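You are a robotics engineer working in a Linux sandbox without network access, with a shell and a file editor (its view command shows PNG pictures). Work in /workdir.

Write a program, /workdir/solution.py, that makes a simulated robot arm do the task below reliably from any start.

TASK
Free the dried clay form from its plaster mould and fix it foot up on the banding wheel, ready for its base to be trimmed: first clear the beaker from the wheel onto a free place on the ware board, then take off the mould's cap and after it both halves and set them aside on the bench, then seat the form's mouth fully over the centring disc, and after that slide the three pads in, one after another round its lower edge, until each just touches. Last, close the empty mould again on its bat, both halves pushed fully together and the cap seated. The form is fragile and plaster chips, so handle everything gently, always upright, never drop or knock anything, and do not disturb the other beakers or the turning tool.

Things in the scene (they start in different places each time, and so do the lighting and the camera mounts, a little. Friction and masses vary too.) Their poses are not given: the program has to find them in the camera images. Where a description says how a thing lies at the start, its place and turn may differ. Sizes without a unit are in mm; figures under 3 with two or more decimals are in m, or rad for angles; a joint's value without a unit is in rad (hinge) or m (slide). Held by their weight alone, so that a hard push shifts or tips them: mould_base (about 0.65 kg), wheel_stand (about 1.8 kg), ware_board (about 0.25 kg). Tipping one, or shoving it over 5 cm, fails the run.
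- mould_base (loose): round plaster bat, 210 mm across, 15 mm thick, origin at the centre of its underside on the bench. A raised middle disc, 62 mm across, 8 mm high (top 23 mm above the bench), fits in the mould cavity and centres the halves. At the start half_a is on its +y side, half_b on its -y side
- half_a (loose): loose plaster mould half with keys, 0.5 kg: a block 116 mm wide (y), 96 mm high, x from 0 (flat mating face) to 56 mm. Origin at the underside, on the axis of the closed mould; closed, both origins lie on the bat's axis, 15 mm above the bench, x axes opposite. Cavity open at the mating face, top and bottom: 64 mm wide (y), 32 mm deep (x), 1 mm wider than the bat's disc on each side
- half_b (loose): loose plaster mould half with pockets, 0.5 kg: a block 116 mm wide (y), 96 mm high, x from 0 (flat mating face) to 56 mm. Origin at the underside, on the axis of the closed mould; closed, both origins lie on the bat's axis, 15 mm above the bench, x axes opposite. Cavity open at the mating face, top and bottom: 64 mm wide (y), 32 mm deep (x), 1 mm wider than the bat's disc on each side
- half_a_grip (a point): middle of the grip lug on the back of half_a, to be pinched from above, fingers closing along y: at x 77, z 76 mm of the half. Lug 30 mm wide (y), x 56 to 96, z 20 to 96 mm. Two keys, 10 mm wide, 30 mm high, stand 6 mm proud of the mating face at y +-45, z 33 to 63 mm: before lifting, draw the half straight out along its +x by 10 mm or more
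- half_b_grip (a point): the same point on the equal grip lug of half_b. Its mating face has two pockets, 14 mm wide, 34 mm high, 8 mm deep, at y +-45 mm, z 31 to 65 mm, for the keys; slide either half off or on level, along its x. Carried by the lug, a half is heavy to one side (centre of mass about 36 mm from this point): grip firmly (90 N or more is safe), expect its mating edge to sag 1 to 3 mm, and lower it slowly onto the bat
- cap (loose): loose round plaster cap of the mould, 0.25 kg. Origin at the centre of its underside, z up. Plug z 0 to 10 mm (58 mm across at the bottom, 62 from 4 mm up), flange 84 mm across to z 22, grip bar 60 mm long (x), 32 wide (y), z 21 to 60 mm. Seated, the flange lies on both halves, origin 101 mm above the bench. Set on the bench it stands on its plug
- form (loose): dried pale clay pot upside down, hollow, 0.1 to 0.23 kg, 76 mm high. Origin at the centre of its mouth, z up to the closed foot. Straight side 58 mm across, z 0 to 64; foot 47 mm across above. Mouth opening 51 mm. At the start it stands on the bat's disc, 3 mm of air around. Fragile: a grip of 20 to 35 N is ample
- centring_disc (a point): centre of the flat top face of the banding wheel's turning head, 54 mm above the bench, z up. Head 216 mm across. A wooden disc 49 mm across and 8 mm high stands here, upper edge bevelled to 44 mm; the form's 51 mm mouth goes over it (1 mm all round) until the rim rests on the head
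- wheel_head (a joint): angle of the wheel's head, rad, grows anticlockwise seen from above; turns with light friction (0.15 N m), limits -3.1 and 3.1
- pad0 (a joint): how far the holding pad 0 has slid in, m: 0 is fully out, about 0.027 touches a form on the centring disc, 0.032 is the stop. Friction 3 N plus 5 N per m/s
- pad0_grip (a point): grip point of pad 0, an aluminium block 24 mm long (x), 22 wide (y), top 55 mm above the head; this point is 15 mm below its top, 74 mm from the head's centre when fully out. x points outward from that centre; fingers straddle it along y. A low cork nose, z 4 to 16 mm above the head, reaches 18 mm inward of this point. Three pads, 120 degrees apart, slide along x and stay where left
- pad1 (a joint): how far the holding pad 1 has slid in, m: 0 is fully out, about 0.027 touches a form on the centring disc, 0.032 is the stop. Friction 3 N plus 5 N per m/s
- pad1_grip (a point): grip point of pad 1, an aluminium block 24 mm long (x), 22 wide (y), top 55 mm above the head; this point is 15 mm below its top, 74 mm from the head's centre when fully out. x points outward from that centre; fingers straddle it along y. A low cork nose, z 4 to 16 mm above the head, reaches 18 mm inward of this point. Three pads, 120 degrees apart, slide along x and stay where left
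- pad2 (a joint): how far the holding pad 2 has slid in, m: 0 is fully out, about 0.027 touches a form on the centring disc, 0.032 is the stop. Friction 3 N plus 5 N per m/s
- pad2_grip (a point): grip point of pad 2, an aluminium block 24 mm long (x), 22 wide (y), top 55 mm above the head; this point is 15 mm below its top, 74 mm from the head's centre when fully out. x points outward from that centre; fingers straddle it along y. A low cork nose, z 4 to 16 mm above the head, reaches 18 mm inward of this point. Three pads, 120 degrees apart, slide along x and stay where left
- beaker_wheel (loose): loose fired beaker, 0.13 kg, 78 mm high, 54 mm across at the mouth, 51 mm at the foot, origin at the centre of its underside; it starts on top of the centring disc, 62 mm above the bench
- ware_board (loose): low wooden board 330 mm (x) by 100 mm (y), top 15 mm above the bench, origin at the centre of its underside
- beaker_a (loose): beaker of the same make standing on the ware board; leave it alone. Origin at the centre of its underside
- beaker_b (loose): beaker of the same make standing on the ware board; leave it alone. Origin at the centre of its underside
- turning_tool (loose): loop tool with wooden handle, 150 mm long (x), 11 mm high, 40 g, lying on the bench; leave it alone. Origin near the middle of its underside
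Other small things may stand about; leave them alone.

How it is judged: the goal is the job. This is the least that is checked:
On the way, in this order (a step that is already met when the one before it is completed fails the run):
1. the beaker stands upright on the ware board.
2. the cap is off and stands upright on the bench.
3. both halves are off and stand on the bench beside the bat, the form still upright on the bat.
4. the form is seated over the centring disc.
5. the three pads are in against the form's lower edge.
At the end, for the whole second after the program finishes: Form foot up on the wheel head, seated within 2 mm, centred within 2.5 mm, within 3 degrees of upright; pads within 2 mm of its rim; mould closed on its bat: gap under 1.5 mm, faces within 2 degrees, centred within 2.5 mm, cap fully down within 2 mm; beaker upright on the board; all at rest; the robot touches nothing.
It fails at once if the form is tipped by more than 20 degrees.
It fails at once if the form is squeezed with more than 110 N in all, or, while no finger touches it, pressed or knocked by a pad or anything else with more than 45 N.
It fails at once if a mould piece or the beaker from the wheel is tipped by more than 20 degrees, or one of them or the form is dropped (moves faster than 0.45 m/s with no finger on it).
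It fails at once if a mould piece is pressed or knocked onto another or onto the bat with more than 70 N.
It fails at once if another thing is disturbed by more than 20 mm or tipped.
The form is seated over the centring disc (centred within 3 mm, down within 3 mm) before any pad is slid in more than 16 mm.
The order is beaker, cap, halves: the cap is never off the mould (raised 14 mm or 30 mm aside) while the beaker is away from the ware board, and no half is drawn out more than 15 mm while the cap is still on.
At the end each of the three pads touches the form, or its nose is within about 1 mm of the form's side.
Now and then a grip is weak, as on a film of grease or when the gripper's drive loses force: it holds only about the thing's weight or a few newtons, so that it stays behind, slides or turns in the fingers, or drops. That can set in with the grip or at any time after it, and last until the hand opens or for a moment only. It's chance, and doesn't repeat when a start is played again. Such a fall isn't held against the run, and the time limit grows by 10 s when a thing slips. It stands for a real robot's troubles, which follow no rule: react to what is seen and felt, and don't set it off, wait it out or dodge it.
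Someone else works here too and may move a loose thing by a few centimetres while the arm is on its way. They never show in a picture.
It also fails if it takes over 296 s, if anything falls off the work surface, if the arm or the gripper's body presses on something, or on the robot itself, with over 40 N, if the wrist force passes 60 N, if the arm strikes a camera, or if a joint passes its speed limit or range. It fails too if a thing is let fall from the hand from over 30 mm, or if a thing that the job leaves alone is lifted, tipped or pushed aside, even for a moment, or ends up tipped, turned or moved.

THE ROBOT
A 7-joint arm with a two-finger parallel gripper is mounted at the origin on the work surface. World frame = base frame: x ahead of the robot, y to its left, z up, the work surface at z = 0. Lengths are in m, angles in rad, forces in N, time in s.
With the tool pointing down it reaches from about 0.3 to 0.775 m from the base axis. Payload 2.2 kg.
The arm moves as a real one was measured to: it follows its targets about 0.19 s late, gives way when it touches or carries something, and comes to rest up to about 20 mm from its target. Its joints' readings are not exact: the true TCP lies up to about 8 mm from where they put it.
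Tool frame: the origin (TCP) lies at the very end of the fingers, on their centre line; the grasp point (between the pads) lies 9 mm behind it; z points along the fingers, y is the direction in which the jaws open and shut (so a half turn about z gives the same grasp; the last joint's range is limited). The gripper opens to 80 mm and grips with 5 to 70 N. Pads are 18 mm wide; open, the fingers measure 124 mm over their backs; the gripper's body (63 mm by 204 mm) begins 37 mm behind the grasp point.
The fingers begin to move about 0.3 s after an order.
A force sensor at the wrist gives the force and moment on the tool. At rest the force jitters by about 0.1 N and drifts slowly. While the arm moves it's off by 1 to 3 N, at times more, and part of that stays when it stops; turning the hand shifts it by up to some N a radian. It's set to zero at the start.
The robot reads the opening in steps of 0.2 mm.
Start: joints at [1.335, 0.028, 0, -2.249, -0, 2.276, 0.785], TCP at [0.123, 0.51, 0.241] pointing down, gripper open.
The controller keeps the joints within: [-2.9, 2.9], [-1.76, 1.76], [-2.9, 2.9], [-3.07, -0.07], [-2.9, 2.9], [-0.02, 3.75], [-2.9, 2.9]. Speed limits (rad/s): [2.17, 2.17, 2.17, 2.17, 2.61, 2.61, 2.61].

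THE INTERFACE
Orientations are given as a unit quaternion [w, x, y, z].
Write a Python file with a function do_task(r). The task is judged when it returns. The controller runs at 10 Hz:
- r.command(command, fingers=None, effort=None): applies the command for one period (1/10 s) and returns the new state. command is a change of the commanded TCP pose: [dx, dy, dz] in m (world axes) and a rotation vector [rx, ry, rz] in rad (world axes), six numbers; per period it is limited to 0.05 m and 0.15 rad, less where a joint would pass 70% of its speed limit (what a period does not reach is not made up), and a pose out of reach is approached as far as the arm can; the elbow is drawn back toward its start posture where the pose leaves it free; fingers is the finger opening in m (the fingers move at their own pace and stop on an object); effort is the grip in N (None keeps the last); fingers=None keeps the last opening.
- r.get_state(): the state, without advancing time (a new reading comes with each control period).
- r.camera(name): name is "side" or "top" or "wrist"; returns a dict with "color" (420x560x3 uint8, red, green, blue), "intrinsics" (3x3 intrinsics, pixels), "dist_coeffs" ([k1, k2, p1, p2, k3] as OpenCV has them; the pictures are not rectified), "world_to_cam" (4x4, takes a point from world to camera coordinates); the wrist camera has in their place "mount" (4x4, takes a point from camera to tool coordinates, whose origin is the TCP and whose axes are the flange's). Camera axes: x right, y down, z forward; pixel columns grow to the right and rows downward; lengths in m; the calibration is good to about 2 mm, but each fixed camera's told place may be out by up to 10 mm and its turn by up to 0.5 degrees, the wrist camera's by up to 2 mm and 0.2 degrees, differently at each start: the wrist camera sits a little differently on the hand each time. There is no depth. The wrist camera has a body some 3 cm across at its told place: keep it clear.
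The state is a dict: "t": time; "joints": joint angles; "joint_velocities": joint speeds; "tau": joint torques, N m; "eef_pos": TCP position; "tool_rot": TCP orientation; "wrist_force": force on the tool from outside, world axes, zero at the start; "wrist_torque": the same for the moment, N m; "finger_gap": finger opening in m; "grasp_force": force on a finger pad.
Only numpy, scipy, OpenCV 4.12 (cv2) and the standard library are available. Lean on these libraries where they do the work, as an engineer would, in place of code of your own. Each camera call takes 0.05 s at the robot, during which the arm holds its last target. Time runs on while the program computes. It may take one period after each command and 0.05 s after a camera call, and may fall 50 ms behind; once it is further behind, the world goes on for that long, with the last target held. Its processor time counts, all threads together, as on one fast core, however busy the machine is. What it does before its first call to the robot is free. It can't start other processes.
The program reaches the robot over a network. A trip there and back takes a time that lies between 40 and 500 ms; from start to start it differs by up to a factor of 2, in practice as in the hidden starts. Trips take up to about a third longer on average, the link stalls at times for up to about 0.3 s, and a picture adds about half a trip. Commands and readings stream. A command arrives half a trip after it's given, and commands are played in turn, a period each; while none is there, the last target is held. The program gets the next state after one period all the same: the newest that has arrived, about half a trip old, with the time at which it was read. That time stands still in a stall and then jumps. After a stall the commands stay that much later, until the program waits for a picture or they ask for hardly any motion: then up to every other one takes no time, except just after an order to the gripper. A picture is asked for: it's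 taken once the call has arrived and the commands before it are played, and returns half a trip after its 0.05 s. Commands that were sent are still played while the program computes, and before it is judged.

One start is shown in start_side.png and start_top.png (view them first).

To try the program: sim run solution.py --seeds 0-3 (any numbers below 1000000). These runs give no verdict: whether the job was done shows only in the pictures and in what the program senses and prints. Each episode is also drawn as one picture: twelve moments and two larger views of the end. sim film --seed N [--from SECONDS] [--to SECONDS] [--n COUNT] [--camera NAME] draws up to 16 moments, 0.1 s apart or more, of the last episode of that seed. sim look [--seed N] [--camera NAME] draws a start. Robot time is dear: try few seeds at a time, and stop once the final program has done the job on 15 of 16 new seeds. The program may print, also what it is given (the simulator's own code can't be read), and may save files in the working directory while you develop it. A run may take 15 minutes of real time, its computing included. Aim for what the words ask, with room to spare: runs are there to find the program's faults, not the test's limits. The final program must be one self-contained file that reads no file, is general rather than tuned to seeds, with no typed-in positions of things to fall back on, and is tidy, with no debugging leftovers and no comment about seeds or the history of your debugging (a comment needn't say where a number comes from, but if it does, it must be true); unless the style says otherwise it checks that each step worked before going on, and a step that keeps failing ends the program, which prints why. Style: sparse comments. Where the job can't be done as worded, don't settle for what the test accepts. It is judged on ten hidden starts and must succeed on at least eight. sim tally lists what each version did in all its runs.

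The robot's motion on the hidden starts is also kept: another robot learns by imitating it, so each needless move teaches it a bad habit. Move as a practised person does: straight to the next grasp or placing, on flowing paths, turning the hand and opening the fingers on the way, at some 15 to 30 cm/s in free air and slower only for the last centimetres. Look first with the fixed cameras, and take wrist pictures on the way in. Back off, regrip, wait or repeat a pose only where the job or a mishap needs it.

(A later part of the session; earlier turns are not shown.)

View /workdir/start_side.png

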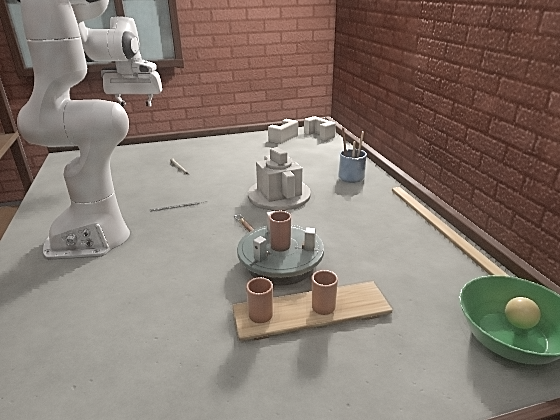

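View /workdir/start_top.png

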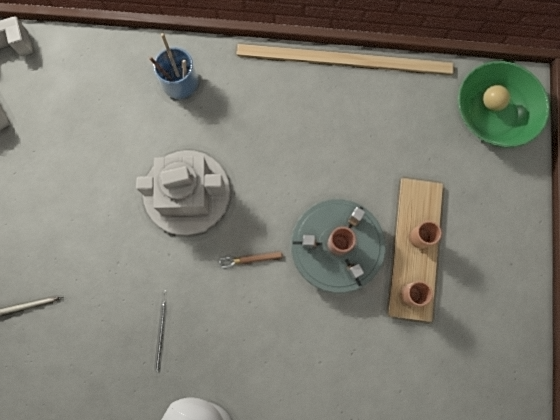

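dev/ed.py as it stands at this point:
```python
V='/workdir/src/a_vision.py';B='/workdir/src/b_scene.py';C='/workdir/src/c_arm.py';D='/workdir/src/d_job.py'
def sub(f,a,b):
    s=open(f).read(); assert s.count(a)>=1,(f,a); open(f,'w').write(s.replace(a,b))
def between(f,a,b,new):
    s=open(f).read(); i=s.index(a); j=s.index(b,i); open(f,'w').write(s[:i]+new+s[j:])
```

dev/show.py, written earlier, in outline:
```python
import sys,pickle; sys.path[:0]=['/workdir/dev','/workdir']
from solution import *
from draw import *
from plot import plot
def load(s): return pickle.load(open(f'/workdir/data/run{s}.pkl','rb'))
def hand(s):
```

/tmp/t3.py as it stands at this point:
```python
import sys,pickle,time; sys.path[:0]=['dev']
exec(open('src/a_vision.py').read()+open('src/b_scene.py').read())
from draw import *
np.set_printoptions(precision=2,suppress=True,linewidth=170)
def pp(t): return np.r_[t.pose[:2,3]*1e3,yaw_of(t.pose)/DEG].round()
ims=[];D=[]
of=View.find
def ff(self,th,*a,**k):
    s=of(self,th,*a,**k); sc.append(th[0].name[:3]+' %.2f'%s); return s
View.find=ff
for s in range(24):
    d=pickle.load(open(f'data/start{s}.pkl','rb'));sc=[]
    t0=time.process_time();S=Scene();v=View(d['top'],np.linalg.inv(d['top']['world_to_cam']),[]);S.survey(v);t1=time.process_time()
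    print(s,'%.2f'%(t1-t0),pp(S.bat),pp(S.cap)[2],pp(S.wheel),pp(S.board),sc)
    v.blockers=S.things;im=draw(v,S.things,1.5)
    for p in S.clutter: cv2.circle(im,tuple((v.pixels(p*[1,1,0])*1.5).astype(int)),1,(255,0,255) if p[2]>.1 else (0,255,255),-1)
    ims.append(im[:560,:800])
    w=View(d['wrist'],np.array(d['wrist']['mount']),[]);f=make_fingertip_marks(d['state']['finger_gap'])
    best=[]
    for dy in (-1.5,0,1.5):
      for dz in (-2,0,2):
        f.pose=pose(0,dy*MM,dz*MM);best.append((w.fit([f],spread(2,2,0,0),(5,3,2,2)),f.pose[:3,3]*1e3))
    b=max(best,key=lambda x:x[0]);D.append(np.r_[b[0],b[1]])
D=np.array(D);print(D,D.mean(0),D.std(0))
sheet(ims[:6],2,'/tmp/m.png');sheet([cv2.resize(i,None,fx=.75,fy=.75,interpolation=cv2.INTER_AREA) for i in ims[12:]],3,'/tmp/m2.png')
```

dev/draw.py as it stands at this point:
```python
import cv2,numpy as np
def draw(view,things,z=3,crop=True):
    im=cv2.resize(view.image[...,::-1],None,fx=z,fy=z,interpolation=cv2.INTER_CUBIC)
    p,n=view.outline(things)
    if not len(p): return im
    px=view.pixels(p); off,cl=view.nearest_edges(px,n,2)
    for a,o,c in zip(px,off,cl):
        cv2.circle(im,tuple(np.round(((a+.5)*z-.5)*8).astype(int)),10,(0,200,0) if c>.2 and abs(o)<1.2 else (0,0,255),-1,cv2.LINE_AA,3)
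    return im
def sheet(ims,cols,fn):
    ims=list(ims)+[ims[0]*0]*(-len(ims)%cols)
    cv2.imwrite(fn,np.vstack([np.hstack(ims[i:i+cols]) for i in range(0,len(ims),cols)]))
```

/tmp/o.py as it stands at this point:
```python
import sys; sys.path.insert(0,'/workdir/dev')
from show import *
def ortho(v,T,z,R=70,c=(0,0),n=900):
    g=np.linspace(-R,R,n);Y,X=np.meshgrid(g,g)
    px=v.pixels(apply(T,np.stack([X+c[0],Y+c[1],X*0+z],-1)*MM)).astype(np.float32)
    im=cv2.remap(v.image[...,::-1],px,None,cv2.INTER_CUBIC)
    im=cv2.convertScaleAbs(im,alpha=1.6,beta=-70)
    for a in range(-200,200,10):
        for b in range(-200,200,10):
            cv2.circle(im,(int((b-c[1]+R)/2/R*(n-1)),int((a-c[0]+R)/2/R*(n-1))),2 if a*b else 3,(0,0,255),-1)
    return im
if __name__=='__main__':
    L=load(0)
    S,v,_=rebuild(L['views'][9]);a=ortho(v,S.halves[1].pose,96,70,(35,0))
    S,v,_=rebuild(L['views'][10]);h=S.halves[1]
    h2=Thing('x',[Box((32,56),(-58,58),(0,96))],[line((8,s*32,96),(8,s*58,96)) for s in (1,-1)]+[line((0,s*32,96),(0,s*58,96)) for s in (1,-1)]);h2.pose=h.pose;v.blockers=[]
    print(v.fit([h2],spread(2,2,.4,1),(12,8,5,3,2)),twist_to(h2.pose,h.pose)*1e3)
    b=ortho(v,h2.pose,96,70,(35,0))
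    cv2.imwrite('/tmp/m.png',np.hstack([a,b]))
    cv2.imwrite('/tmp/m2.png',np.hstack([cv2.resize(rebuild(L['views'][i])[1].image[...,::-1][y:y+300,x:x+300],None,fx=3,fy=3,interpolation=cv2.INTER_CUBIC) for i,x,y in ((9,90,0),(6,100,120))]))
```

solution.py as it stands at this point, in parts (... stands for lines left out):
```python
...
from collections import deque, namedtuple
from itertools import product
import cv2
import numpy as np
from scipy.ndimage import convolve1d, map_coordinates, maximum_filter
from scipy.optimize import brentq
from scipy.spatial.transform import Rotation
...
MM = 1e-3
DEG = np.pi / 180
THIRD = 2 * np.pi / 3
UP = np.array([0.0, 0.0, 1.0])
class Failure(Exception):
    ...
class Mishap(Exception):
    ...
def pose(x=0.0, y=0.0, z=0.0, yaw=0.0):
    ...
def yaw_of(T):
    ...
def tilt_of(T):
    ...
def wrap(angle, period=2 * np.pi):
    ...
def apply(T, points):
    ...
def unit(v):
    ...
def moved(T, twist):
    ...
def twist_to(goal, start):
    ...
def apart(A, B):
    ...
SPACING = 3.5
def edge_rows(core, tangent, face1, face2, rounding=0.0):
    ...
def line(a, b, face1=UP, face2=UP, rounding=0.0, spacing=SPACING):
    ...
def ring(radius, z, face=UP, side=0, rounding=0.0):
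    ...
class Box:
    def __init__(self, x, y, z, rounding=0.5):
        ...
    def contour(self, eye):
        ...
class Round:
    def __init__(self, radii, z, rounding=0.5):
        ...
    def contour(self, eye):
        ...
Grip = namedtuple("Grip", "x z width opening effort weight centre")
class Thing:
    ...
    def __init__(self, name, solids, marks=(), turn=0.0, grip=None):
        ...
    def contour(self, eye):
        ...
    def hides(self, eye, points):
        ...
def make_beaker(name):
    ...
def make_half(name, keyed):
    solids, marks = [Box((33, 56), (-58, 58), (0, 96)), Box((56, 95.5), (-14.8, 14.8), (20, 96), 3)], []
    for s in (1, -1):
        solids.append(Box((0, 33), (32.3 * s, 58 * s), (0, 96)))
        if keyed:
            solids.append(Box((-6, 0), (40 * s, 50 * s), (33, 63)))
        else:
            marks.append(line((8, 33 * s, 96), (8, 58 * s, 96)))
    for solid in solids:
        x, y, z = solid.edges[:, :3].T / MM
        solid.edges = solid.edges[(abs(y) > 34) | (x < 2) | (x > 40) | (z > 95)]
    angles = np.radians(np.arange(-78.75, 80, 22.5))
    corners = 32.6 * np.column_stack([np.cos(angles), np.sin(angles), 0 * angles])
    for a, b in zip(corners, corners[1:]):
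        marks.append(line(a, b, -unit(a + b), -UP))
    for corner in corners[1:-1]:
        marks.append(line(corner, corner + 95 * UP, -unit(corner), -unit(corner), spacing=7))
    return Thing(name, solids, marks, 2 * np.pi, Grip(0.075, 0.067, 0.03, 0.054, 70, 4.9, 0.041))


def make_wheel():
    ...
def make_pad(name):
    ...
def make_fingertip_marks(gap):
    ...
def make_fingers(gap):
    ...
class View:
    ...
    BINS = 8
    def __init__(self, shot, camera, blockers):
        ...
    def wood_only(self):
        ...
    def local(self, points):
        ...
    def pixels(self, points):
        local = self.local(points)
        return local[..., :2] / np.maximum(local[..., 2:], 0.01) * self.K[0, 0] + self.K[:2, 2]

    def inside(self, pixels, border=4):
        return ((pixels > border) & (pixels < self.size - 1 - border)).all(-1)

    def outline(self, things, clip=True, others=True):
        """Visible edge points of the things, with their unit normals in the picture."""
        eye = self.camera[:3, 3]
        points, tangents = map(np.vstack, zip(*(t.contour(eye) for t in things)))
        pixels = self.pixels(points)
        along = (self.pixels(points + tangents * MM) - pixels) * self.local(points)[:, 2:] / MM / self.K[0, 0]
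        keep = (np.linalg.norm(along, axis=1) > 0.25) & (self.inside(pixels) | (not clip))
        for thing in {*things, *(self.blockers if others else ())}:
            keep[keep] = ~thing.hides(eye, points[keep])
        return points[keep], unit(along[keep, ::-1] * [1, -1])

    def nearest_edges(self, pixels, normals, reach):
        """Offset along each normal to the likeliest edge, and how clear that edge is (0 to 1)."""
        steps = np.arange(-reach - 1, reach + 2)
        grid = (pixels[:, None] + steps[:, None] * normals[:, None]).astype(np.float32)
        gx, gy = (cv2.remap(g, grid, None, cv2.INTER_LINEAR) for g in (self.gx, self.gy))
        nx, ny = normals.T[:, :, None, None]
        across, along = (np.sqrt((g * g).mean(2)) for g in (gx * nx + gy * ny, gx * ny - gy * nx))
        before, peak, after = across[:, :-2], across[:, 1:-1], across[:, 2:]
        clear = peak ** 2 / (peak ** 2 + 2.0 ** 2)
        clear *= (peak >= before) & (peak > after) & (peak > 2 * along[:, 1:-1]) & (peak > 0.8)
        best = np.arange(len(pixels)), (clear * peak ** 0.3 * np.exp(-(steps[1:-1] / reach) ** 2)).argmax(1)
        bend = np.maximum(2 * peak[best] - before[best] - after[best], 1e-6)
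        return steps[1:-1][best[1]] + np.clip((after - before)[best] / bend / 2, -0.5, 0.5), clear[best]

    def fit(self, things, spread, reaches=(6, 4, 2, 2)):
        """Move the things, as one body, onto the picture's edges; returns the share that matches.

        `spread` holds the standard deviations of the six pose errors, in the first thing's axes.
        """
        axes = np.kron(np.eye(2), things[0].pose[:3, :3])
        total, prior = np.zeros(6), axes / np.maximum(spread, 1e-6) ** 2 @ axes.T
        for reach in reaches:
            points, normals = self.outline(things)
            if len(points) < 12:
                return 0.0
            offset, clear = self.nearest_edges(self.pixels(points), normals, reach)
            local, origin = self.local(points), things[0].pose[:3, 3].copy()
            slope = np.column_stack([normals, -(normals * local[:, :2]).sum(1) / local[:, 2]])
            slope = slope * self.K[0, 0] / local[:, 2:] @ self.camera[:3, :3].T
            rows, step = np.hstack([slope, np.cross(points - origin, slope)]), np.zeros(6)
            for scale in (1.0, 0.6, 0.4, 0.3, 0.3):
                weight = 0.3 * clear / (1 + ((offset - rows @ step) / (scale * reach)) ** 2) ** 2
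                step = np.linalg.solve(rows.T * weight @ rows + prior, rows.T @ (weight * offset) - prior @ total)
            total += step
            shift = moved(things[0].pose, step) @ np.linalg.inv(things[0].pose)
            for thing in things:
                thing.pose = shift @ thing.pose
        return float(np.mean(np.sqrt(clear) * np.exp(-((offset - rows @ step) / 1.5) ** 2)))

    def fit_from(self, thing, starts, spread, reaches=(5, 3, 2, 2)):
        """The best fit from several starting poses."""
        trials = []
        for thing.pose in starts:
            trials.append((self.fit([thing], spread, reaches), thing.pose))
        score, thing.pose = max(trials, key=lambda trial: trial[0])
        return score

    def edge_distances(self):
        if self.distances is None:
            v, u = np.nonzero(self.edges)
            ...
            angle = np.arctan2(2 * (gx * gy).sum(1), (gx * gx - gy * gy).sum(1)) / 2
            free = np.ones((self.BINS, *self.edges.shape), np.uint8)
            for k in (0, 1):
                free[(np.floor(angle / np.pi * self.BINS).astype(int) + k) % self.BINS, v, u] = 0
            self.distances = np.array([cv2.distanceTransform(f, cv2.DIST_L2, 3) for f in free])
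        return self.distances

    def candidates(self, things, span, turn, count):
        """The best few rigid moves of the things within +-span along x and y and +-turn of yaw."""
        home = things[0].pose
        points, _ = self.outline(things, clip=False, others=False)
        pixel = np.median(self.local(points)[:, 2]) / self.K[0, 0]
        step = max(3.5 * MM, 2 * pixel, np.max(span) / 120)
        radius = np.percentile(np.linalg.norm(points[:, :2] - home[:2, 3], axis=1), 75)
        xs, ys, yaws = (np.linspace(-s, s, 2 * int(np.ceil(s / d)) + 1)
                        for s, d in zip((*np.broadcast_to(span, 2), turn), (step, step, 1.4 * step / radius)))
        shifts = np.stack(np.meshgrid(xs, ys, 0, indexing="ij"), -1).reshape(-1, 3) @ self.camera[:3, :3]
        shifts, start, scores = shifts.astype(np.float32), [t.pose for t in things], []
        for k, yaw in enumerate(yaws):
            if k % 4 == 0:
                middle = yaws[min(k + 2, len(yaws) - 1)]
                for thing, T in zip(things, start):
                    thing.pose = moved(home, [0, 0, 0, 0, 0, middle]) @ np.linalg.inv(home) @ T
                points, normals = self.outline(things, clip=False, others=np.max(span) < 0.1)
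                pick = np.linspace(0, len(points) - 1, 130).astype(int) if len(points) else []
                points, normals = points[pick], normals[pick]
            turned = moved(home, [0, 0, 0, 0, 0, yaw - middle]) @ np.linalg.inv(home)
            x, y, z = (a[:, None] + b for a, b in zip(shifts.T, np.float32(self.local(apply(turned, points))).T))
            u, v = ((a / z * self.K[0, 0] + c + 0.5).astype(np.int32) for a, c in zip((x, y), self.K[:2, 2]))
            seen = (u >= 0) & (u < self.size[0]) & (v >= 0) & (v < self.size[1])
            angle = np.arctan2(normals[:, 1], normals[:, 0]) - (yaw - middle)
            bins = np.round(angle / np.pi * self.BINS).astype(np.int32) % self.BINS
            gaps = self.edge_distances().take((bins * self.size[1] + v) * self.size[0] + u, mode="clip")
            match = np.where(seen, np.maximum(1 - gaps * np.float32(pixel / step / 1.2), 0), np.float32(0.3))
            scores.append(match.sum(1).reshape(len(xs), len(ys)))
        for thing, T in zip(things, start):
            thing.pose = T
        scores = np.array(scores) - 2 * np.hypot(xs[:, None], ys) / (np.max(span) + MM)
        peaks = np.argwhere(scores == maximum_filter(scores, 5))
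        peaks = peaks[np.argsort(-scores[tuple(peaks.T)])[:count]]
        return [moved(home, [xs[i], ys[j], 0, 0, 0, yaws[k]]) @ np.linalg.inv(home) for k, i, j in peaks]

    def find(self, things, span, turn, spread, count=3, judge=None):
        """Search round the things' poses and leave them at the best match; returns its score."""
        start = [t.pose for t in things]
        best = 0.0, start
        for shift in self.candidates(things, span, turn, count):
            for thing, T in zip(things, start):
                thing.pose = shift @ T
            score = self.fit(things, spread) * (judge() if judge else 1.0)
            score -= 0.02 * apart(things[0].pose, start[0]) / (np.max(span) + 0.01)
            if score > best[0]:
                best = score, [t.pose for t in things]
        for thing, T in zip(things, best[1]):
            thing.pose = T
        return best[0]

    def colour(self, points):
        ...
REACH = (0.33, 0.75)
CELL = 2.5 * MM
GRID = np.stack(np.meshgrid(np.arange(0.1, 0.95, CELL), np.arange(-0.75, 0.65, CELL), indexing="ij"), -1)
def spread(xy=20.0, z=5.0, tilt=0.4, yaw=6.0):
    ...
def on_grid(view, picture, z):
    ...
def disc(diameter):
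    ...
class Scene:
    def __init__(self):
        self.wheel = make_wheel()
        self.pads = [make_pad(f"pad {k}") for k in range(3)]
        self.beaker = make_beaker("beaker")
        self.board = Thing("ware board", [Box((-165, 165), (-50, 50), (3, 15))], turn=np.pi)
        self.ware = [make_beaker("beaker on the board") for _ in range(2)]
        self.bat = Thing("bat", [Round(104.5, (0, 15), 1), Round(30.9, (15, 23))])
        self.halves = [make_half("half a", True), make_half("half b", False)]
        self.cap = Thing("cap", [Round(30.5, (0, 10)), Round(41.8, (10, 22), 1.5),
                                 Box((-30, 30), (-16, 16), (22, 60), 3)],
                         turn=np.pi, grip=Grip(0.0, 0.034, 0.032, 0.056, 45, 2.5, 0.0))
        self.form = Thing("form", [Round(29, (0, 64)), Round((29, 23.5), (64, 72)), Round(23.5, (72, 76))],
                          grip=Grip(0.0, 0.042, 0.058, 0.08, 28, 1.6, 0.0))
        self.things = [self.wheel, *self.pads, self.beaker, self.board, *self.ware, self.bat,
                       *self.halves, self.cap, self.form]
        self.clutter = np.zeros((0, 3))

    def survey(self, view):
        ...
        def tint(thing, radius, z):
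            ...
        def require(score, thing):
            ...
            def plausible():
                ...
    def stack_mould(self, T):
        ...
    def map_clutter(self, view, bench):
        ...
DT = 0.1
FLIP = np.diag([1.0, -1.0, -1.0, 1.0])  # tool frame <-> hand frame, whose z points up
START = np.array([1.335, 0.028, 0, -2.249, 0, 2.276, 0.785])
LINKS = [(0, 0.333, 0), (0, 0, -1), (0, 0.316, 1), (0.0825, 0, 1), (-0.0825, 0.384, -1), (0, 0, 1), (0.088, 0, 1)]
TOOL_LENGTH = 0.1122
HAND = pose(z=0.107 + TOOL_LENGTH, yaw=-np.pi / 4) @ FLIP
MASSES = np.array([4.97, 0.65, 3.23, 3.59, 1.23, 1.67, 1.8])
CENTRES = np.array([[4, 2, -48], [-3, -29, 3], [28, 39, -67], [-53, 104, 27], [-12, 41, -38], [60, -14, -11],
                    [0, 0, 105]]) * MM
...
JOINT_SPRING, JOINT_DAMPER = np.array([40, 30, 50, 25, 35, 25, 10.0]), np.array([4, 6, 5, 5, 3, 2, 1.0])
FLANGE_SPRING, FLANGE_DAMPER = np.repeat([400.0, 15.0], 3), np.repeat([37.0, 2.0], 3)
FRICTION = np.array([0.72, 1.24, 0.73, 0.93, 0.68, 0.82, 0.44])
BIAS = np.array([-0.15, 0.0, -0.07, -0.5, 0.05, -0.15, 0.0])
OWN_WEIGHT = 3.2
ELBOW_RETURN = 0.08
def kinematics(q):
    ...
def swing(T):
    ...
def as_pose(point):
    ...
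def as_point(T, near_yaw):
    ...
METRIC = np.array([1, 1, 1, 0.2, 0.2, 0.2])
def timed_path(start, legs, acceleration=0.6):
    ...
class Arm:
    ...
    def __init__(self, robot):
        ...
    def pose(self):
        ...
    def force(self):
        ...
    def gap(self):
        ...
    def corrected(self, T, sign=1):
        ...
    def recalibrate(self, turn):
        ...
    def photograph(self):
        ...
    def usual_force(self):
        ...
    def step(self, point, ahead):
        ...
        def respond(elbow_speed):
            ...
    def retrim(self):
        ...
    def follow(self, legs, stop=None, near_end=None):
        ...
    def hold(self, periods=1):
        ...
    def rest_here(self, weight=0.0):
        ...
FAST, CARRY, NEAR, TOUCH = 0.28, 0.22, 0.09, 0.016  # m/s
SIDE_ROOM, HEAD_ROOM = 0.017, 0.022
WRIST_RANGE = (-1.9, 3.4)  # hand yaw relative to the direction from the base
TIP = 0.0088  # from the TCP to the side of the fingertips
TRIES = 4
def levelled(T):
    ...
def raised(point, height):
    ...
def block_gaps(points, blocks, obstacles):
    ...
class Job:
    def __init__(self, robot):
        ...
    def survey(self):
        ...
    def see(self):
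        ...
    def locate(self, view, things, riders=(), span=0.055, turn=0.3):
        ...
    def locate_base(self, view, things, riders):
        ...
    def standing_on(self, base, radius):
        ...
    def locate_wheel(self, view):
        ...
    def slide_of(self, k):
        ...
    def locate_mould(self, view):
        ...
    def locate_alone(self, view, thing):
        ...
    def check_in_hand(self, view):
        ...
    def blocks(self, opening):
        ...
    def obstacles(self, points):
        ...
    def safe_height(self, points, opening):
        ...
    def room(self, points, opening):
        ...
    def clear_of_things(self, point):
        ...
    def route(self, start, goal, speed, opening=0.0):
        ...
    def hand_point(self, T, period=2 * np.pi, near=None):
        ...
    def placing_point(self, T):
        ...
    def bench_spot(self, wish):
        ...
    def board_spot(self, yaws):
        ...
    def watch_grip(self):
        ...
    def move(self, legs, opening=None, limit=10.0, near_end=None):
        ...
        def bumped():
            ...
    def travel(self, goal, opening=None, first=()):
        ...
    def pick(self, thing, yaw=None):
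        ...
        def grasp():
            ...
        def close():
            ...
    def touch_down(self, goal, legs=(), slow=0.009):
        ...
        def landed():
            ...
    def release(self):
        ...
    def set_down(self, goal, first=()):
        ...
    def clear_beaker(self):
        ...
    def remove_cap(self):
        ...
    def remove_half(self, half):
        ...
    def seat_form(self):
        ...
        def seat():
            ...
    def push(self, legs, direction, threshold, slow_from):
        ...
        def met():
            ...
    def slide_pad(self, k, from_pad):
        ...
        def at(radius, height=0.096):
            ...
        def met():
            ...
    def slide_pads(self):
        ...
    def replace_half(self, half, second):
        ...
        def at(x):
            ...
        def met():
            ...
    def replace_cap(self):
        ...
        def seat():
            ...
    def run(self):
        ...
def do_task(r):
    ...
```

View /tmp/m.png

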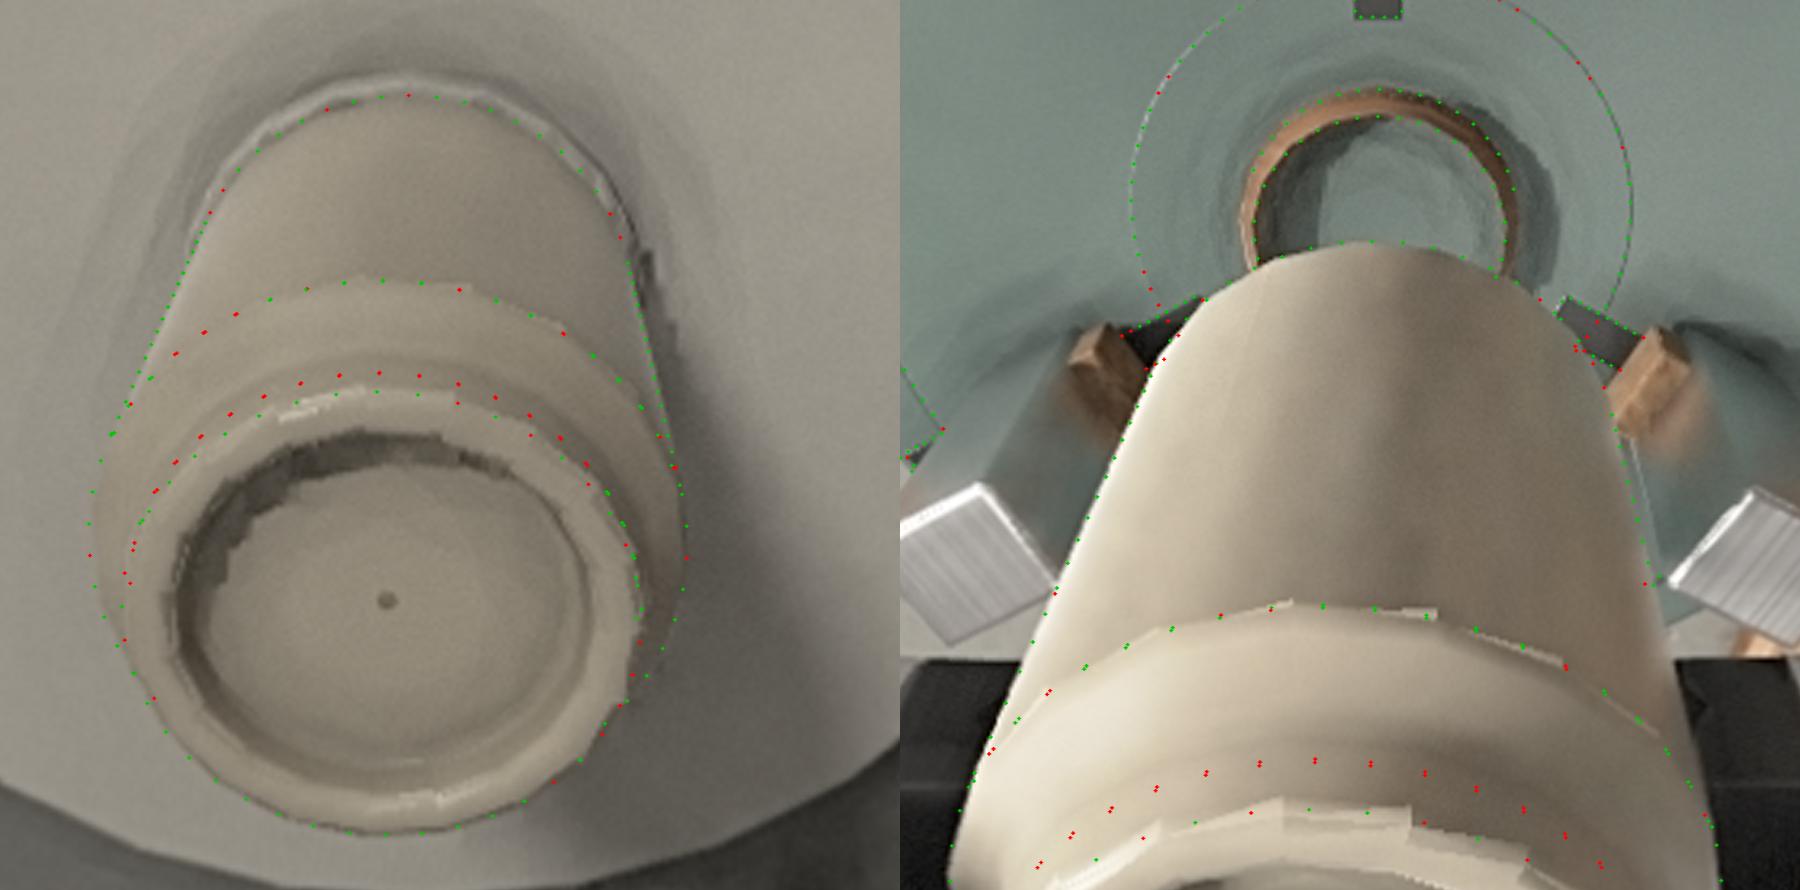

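```bash
cd /workdir; python3 - <<'E'
import sys; sys.path.insert(0,'dev')
from ed import *
sub(B,"Round((29, 23.5), (64, 72)), Round(23.5, (72, 76))],","Round(23.5, (60, 76))], [ring(19, 76)],")
sub(B,"[Round(29, (0, 64)),","[Round(28.9, (0, 64)),")
sub(V,"    for corner in corners[1:-1]:","    for corner in corners[[1, 2, 5, 6]]:")
between(V,"    def outline(self","    def fit_from",'''    def outline(self, things, clip=True, others=True):
        """Visible edge points of the things, their unit normals in the picture and their foreshortening."""
        eye = self.camera[:3, 3]
        points, tangents = map(np.vstack, zip(*(t.contour(eye) for t in things)))
        pixels = self.pixels(points)
        along = (self.pixels(points + tangents * MM) - pixels) * self.local(points)[:, 2:] / MM / self.K[0, 0]
        length = np.linalg.norm(along, axis=1)
        keep = (length > 0.25) & (self.inside(pixels) | (not clip))
        for thing in {*things, *(self.blockers if others else ())}:
            keep[keep] = ~thing.hides(eye, points[keep])
        return points[keep], unit(along[keep, ::-1] * [1, -1]), np.minimum(length[keep], 1)

    def nearest_edges(self, pixels, normals, reach):
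        """Offset along each normal to the likeliest edge, and how clear that edge is (0 to 1)."""
        limit = int(reach.max() + 1.5)
        steps = np.arange(-limit, limit + 1)
        grid = (pixels[:, None] + steps[:, None] * normals[:, None]).astype(np.float32)
        gx, gy = (cv2.remap(g, grid, None, cv2.INTER_LINEAR) for g in (self.gx, self.gy))
        nx, ny = np.float32(normals.T[:, :, None, None])
        across, along = (np.sqrt((g * g).mean(2)) for g in (gx * nx + gy * ny, gx * ny - gy * nx))
        before, peak, after = across[:, :-2], across[:, 1:-1], across[:, 2:]
        far = abs(steps[1:-1]) / reach[:, None]
        clear = peak ** 2 / (peak ** 2 + 2.0 ** 2)
        clear *= (peak >= before) & (peak > after) & (peak > 2 * along[:, 1:-1]) & (peak > 0.8) & (far < 1.2)
        best = np.arange(len(pixels)), (clear * peak ** 0.3 * np.exp(-far ** 2)).argmax(1)
        bend = np.maximum(2 * peak[best] - before[best] - after[best], 1e-6)
        return steps[1:-1][best[1]] + np.clip((after - before)[best] / bend / 2, -0.5, 0.5), clear[best]

    def fit(self, things, spread, reaches=(6, 4, 2, 2)):
        """Move the things, as one body, onto the picture's edges; returns the share that matches.

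        `spread` holds the standard deviations of the six pose errors, in the first thing's axes.
        """
        axes = np.kron(np.eye(2), things[0].pose[:3, :3])
        total, prior = np.zeros(6), axes / np.maximum(spread, 1e-6) ** 2 @ axes.T
        for reach in reaches:
            points, normals, length = self.outline(things)
            if len(points) < 12:
                return 0.0
            local, origin = self.local(points), things[0].pose[:3, 3]
            zoom = np.clip(0.16 / local[:, 2], 1, 3)
            offset, clear = self.nearest_edges(self.pixels(points), normals, reach * zoom)
            slope = np.column_stack([normals, -(normals * local[:, :2]).sum(1) / local[:, 2]])
            slope = slope * self.K[0, 0] / local[:, 2:] @ self.camera[:3, :3].T
            rows, step = np.hstack([slope, np.cross(points - origin, slope)]), np.zeros(6)
            for scale in (1.0, 0.7, 0.5, 0.4, 0.4):
                miss = (offset - rows @ step) / zoom
                weight = 0.4 * clear * length / zoom / (1 + (miss / (scale * reach)) ** 2) ** 2
                step = np.linalg.solve(rows.T * weight @ rows + prior, rows.T @ (weight * offset) - prior @ total)
            total += step
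            shift = moved(things[0].pose, step) @ np.linalg.inv(things[0].pose)
            for thing in things:
                thing.pose = shift @ thing.pose
        return float(length @ (np.sqrt(clear) * np.exp(-(miss / 1.5) ** 2)) / (length.sum() + 6))

''')
between(V,"    def candidates(self","    def find(self",'''    def search_points(self, things, others):
        """An even choice of outline points and the directions of their normals."""
        points, normals, length = self.outline(things, clip=False, others=others)
        pick = np.searchsorted(np.cumsum(length), np.linspace(0, length.sum(), 130, endpoint=False))
        return points[pick], np.arctan2(normals[pick, 1], normals[pick, 0])

    def agreement(self, x, y, z, angles, tolerance):
        """Share of points (camera coordinates, a row for each pose) near an edge of the right direction."""
        scale = np.float32(self.K[0, 0]) / z
        u, v = ((a * scale + np.float32(c + 0.5)).astype(np.int32) for a, c in zip((x, y), self.K[:2, 2]))
        seen = (u >= 0) & (u < self.size[0]) & (v >= 0) & (v < self.size[1])
        bins = np.round(angles / np.pi * self.BINS).astype(np.int32) % self.BINS
        gaps = self.edge_distances().take((bins * self.size[1] + v) * self.size[0] + u, mode="clip")
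        return np.where(seen, np.maximum(1 - gaps / scale / np.float32(tolerance), 0), np.float32(0.3)).mean(1)

    def candidates(self, things, span, turn, count):
        """The best few rigid moves of the things within +-span along x and y and +-turn of yaw."""
        home, start = things[0].pose, [t.pose for t in things]

        def move(x, y, yaw):
            return moved(home, [x, y, 0, 0, 0, yaw]) @ np.linalg.inv(home)

        points = self.outline(things, clip=False, others=False)[0]
        step = max(3.5 * MM, 2 * np.median(self.local(points)[:, 2]) / self.K[0, 0], np.max(span) / 120)
        radius = np.percentile(np.linalg.norm(points[:, :2] - home[:2, 3], axis=1), 75)
        xs, ys, yaws = (np.linspace(-s, s, 2 * int(np.ceil(s / d)) + 1)
                        for s, d in zip((*np.broadcast_to(span, 2), turn), (step, step, 1.4 * step / radius)))
        shifts = np.stack(np.meshgrid(xs, ys, 0, indexing="ij"), -1).reshape(-1, 3) @ self.camera[:3, :3]
        scores = []
        for group in np.array_split(yaws, len(yaws) // 5 + 1):
            for thing, T in zip(things, start):
                thing.pose = move(0, 0, group.mean()) @ T
            points, angles = self.search_points(things, others=False)
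            for yaw in group - group.mean():
                local = self.local(apply(move(0, 0, yaw), points))
                x, y, z = (a[:, None] + b for a, b in zip(np.float32(shifts.T), np.float32(local.T)))
                scores.append(self.agreement(x, y, z, angles - yaw, 1.2 * step).reshape(len(xs), len(ys)))
        for thing, T in zip(things, start):
            thing.pose = T
        scores = np.array(scores) - 0.015 * np.hypot(xs[:, None], ys) / (np.max(span) + MM)
        peaks = np.argwhere(scores == maximum_filter(scores, 5))
        peaks = peaks[np.argsort(-scores[tuple(peaks.T)])[:count]]
        return [move(xs[i], ys[j], yaws[k]) for k, i, j in peaks]

    def likeliest(self, thing, moves, count):
        """The poses, among the given rigid moves of the thing, that best match the picture."""
        points, angles = self.search_points([thing], others=True)
        local = self.local(points @ moves[:, :3, :3].transpose(0, 2, 1) + moves[:, None, :3, 3])
        scores = self.agreement(*np.float32(local).transpose(2, 0, 1), angles, 2.5 * MM)
        return list(moves[np.argsort(-scores)[:count]] @ thing.pose)

''')
sub(V,'''            points, angles = self.search_points(things, others=False)
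''','''            points, angles = self.search_points(things)
''')
sub(V,"self.search_points([thing], others=True)","self.search_points([thing])")
sub(V,'''    def search_points(self, things, others):
        """An even choice of outline points and the directions of their normals."""
        points, normals, length = self.outline(things, clip=False, others=others)
''','''    def search_points(self, things):
        """An even choice of outline points and the directions of their normals."""
        points, normals, length = self.outline(things, clip=False)
        if len(points) < 30:
            points, normals, length = self.outline(things, clip=False, others=False)
''')
sub('dev/draw.py',"p,n=view.outline(things)","p,n,_=view.outline(things)")
sub('dev/draw.py',"view.nearest_edges(px,n,2)","view.nearest_edges(px,n,2*zoom)")
sub('dev/draw.py',"    px=view.pixels(p);","    zoom=np.clip(.16/view.local(p)[:,2],1,3)\n    px=view.pixels(p);")
sub('dev/draw.py',"zip(px,off,cl)","zip(px,off/zoom,cl)")
E
cat src/a_vision.py src/b_scene.py src/c_arm.py src/d_job.py > solution.py
cat > /tmp/t5.py <<'E'
import sys; sys.path.insert(0,'/workdir/dev')
from show import *
L=load(0)
def rel(a,b): return as_point(np.linalg.inv(b)@a,0)/[MM,MM,MM,DEG,DEG,DEG]
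for i in (11,12,13,14):
    S,v,_=rebuild(L['views'][i]);H=v.blockers[0].pose@FLIP
    base=S.bat if i==11 else S.wheel
    s=v.fit([base],spread(yaw=2*(i>11)));s2=v.fit([S.form],spread(3,3,1,0));S.form.pose=S.form.pose
    print(i,'%.2f %.2f'%(s,s2),'base',rel(base.pose,np.eye(4)),'form in base',rel(S.form.pose,base.pose),'cam-hand',rel(S.form.pose,H))
for i,k in ((10,1),(19,1),(20,1),(16,0),(17,0),(18,0)):
    S,v,_=rebuild(L['views'][i],False);H=v.blockers[0].pose@FLIP;h=S.halves[k]
    s=v.fit_from(h,[h.pose@pose(x*MM) for x in (-2,0,2)],spread(2,2,1,1));print(i,'%.2f'%s,rel(h.pose,np.eye(4)),rel(h.pose,H))
E
python3 /tmp/t5.py;  OMP_NUM_THREADS=1 python3 /tmp/t3.py | head -24
```

```text
11 0.83 0.68 base [545.85  46.18   2.09  -0.53  -0.12  75.23] form in base [ 0.72 -0.23 23.09  0.01 -0.54 -0.06] cam-hand [   0.06   -2.15 -115.08   -0.25   -0.05   -0.11]
12 0.69 0.79 base [ 480.04 -281.92    0.19    0.01    0.1    17.65] form in base [  0.6   -2.68 135.22  -0.22   0.38   0.29] cam-hand [ -0.28  -1.22 -40.51   0.     0.5   -0.  ]
13 0.66 0.82 base [ 481.1  -281.24    1.21    0.11   -0.3    17.79] form in base [-1.59  0.19 71.06 -0.01  0.74  0.02] cam-hand [ -0.24  -1.29 -40.2   -0.     0.65  -0.  ]
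14 0.67 0.80 base [ 481.12 -281.41    2.08   -0.03   -0.27   17.7 ] form in base [ 0.54 -0.32 55.99 -0.    0.94  0.31] cam-hand [ -0.31  -0.85 -40.46   0.03   1.23  -0.  ]
10 0.77 [ 630.26  -97.16    3.31   -0.45   -0.22 -104.5 ] [  74.98   -1.37  -66.39   -0.31    0.56 -179.67]
19 0.72 [ 628.42  -98.56    3.03   -0.45    0.38 -104.69] [  71.93    1.24 -135.99    0.21    0.22 -179.95]
20 0.56 [ 534.8     8.     42.55   -2.06    0.18 -105.11] [  73.78   -1.24  -70.27   -0.35    2.01 -179.62]
16 0.78 [556.48  85.07  37.68  -0.38  -0.2   74.51] [-76.07  -1.46 -67.1   -0.32   0.27  -0.23]
17 0.73 [549.12  61.89  17.78  -0.17  -0.17  74.16] [-76.02  -0.83 -66.7   -0.24   0.43  -0.6 ]
18 0.75 [543.97  39.28  16.16  -0.29  -0.41  75.13] [-76.56  -1.79 -68.87  -0.47   1.03   0.21]
0 0.69 [547.  50.  76.] 73.0 [ 484. -278.   18.] [ 503. -457.   -3.] ['hea 0.62', 'whe 0.54', 'bat 0.56', 'bat 0.32', 'bat 0.24', 'cap 0.66', 'war 0.66', 'bea 0.60', 'bea 0.50']
1 0.68 [585. 183. 103.] 89.0 [ 502. -267.  -50.] [ 450. -467.    4.] ['hea 0.58', 'whe 0.55', 'bat 0.51', 'bat 0.22', 'bat 0.27', 'bat 0.26', 'cap 0.62', 'war 0.66', 'bea 0.49', 'bea 0.46']
2 0.69 [503. 103.  78.] 57.0 [ 584. -208.  -12.] [ 479. -457.   -0.] ['hea 0.65', 'whe 0.56', 'bat 0.59', 'bat 0.31', 'bat 0.24', 'bat 0.23', 'cap 0.64', 'war 0.56', 'bea 0.54', 'bea 0.49']
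3 0.64 [486. 108.  92.] 81.0 [ 545. -234.   39.] [ 474. -416.    2.] ['hea 0.69', 'whe 0.56', 'bat 0.58', 'bat 0.26', 'bat 0.24', 'cap 0.67', 'war 0.72', 'bea 0.55', 'bea 0.55']
4 0.65 [519.  88.  77.] 84.0 [ 573. -226.  -13.] [ 478. -445.    4.] ['hea 0.62', 'whe 0.59', 'bat 0.52', 'bat 0.25', 'bat 0.26', 'bat 0.00', 'cap 0.62', 'war 0.67', 'bea 0.56', 'bea 0.50']
5 0.70 [534. 145.  83.] 59.0 [ 520. -177.    6.] [ 498. -433.   -2.] ['hea 0.64', 'whe 0.54', 'bat 0.52', 'bat 0.23', 'bat 0.25', 'cap 0.62', 'war 0.70', 'bea 0.57', 'bea 0.50']
6 0.70 [537.  94.  87.] 98.0 [ 495. -266.   30.] [ 427. -451.    1.] ['hea 0.60', 'whe 0.53', 'bat 0.50', 'bat 0.26', 'bat 0.19', 'cap 0.57', 'war 0.68', 'bea 0.54', 'bea 0.46']
7 0.72 [537. 179.  82.] 102.0 [ 491. -277.   51.] [ 419. -441.   -2.] ['hea 0.64', 'whe 0.55', 'bat 0.56', 'bat 0.33', 'bat 0.23', 'bat 0.23', 'cap 0.60', 'war 0.70', 'bea 0.57', 'bea 0.49']
8 0.67 [509.  71.  98.] 105.0 [ 522. -224.   57.] [ 476. -438.   -1.] ['hea 0.65', 'whe 0.54', 'bat 0.59', 'bat 0.34', 'bat 0.26', 'cap 0.70', 'war 0.53', 'bea 0.50', 'bea 0.48']
9 0.71 [582. 106.  98.] 112.0 [ 491. -176.   61.] [ 501. -440.   -5.] ['hea 0.61', 'whe 0.55', 'bat 0.55', 'bat 0.27', 'bat 0.20', 'cap 0.57', 'war 0.78', 'bea 0.56', 'bea 0.54']
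10 0.68 [597.  95.  80.] 101.0 [ 550. -167.   18.] [ 462. -378.   -3.] ['hea 0.66', 'whe 0.58', 'bat 0.54', 'bat 0.25', 'bat 0.26', 'cap 0.62', 'war 0.70', 'bea 0.55', 'bea 0.55']
11 0.76 [466.  62.  76.] 78.0 [ 558. -253.  -17.] [ 492. -421.   -3.] ['hea 0.59', 'whe 0.56', 'bat 0.61', 'bat 0.27', 'bat 0.24', 'bat 0.28', 'cap 0.68', 'war 0.59', 'bea 0.58', 'bea 0.55']
12 0.72 [563. 188.  81.] 63.0 [ 591. -197.  -37.] [ 539. -423.    2.] ['hea 0.63', 'whe 0.57', 'bat 0.53', 'bat 0.23', 'bat 0.23', 'cap 0.62', 'war 0.61', 'bea 0.61', 'bea 0.51']
13 0.64 [586. 123.  83.] 81.0 [ 528. -183.   28.] [ 486. -432.   -4.] ['hea 0.69', 'whe 0.54', 'bat 0.54', 'bat 0.28', 'bat 0.20', 'cap 0.64', 'war 0.68', 'bea 0.60', 'bea 0.52']
14 0.74 [574. 161. 101.] 90.0 [ 563. -159.   17.] [ 552. -437.   -1.] ['hea 0.69', 'whe 0.59', 'bat 0.53', 'bat 0.20', 'bat 0.20', 'bat 0.22', 'cap 0.59', 'war 0.68', 'bea 0.58', 'bea 0.57']
15 0.69 [609. 104.  77.] 100.0 [ 563. -212.   47.] [ 431. -461.   -3.] ['hea 0.60', 'whe 0.52', 'bat 0.54', 'bat 0.26', 'bat 0.22', 'cap 0.53', 'war 0.54', 'bea 0.59', 'bea 0.55']
16 0.66 [507.  84.  86.] 72.0 [ 569. -253.  -45.] [ 499. -474.    4.] ['hea 0.68', 'whe 0.58', 'bat 0.52', 'bat 0.22', 'cap 0.61', 'war 0.71', 'bea 0.51', 'bea 0.49']
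17 0.77 [522.  36.  86.] 78.0 [ 504. -214.   46.] [ 414. -448.    2.] ['hea 0.65', 'whe 0.56', 'bat 0.56', 'bat 0.25', 'bat 0.26', 'bat 0.23', 'bat 0.23', 'cap 0.54', 'war 0.64', 'bea 0.53', 'bea 0.50']
18 0.58 [568. 119.  78.] 82.0 [ 490. -241.   31.] [ 497. -407.    0.] ['hea 0.58', 'whe 0.55', 'bat 0.52', 'bat 0.23', 'cap 0.58', 'war 0.57', 'bea 0.61', 'bea 0.60']
19 0.69 [565.  88.  78.] 96.0 [ 511. -264.   31.] [ 480. -468.    2.] ['hea 0.65', 'whe 0.56', 'bat 0.52', 'bat 0.23', 'bat 0.23', 'bat 0.16', 'cap 0.63', 'war 0.68', 'bea 0.59', 'bea 0.54']
20 0.65 [587.  57.  91.] 69.0 [ 508. -212.   11.] [ 454. -451.    2.] ['hea 0.62', 'whe 0.53', 'bat 0.58', 'bat 0.22', 'bat 0.26', 'cap 0.61', 'war 0.68', 'bea 0.64', 'bea 0.60']
21 0.66 [621. 124.  78.] 69.0 [ 516. -156.  -45.] [ 443. -458.   -1.] ['hea 0.65', 'whe 0.56', 'bat 0.57', 'bat 0.21', 'bat 0.23', 'cap 0.61', 'war 0.58', 'bea 0.60', 'bea 0.55']
22 0.69 [547.  77.  94.] 114.0 [ 574. -246.   19.] [ 429. -465.    1.] ['hea 0.58', 'whe 0.52', 'bat 0.55', 'bat 0.30', 'bat 0.26', 'cap 0.69', 'war 0.53', 'bea 0.57', 'bea 0.48']
23 0.65 [612. 110.  79.] 93.0 [ 535. -260.   62.] [ 467. -459.   -3.] ['hea 0.64', 'whe 0.54', 'bat 0.55', 'bat 0.22', 'bat 0.23', 'cap 0.62', 'war 0.68', 'bea 0.58', 'bea 0.47']
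```

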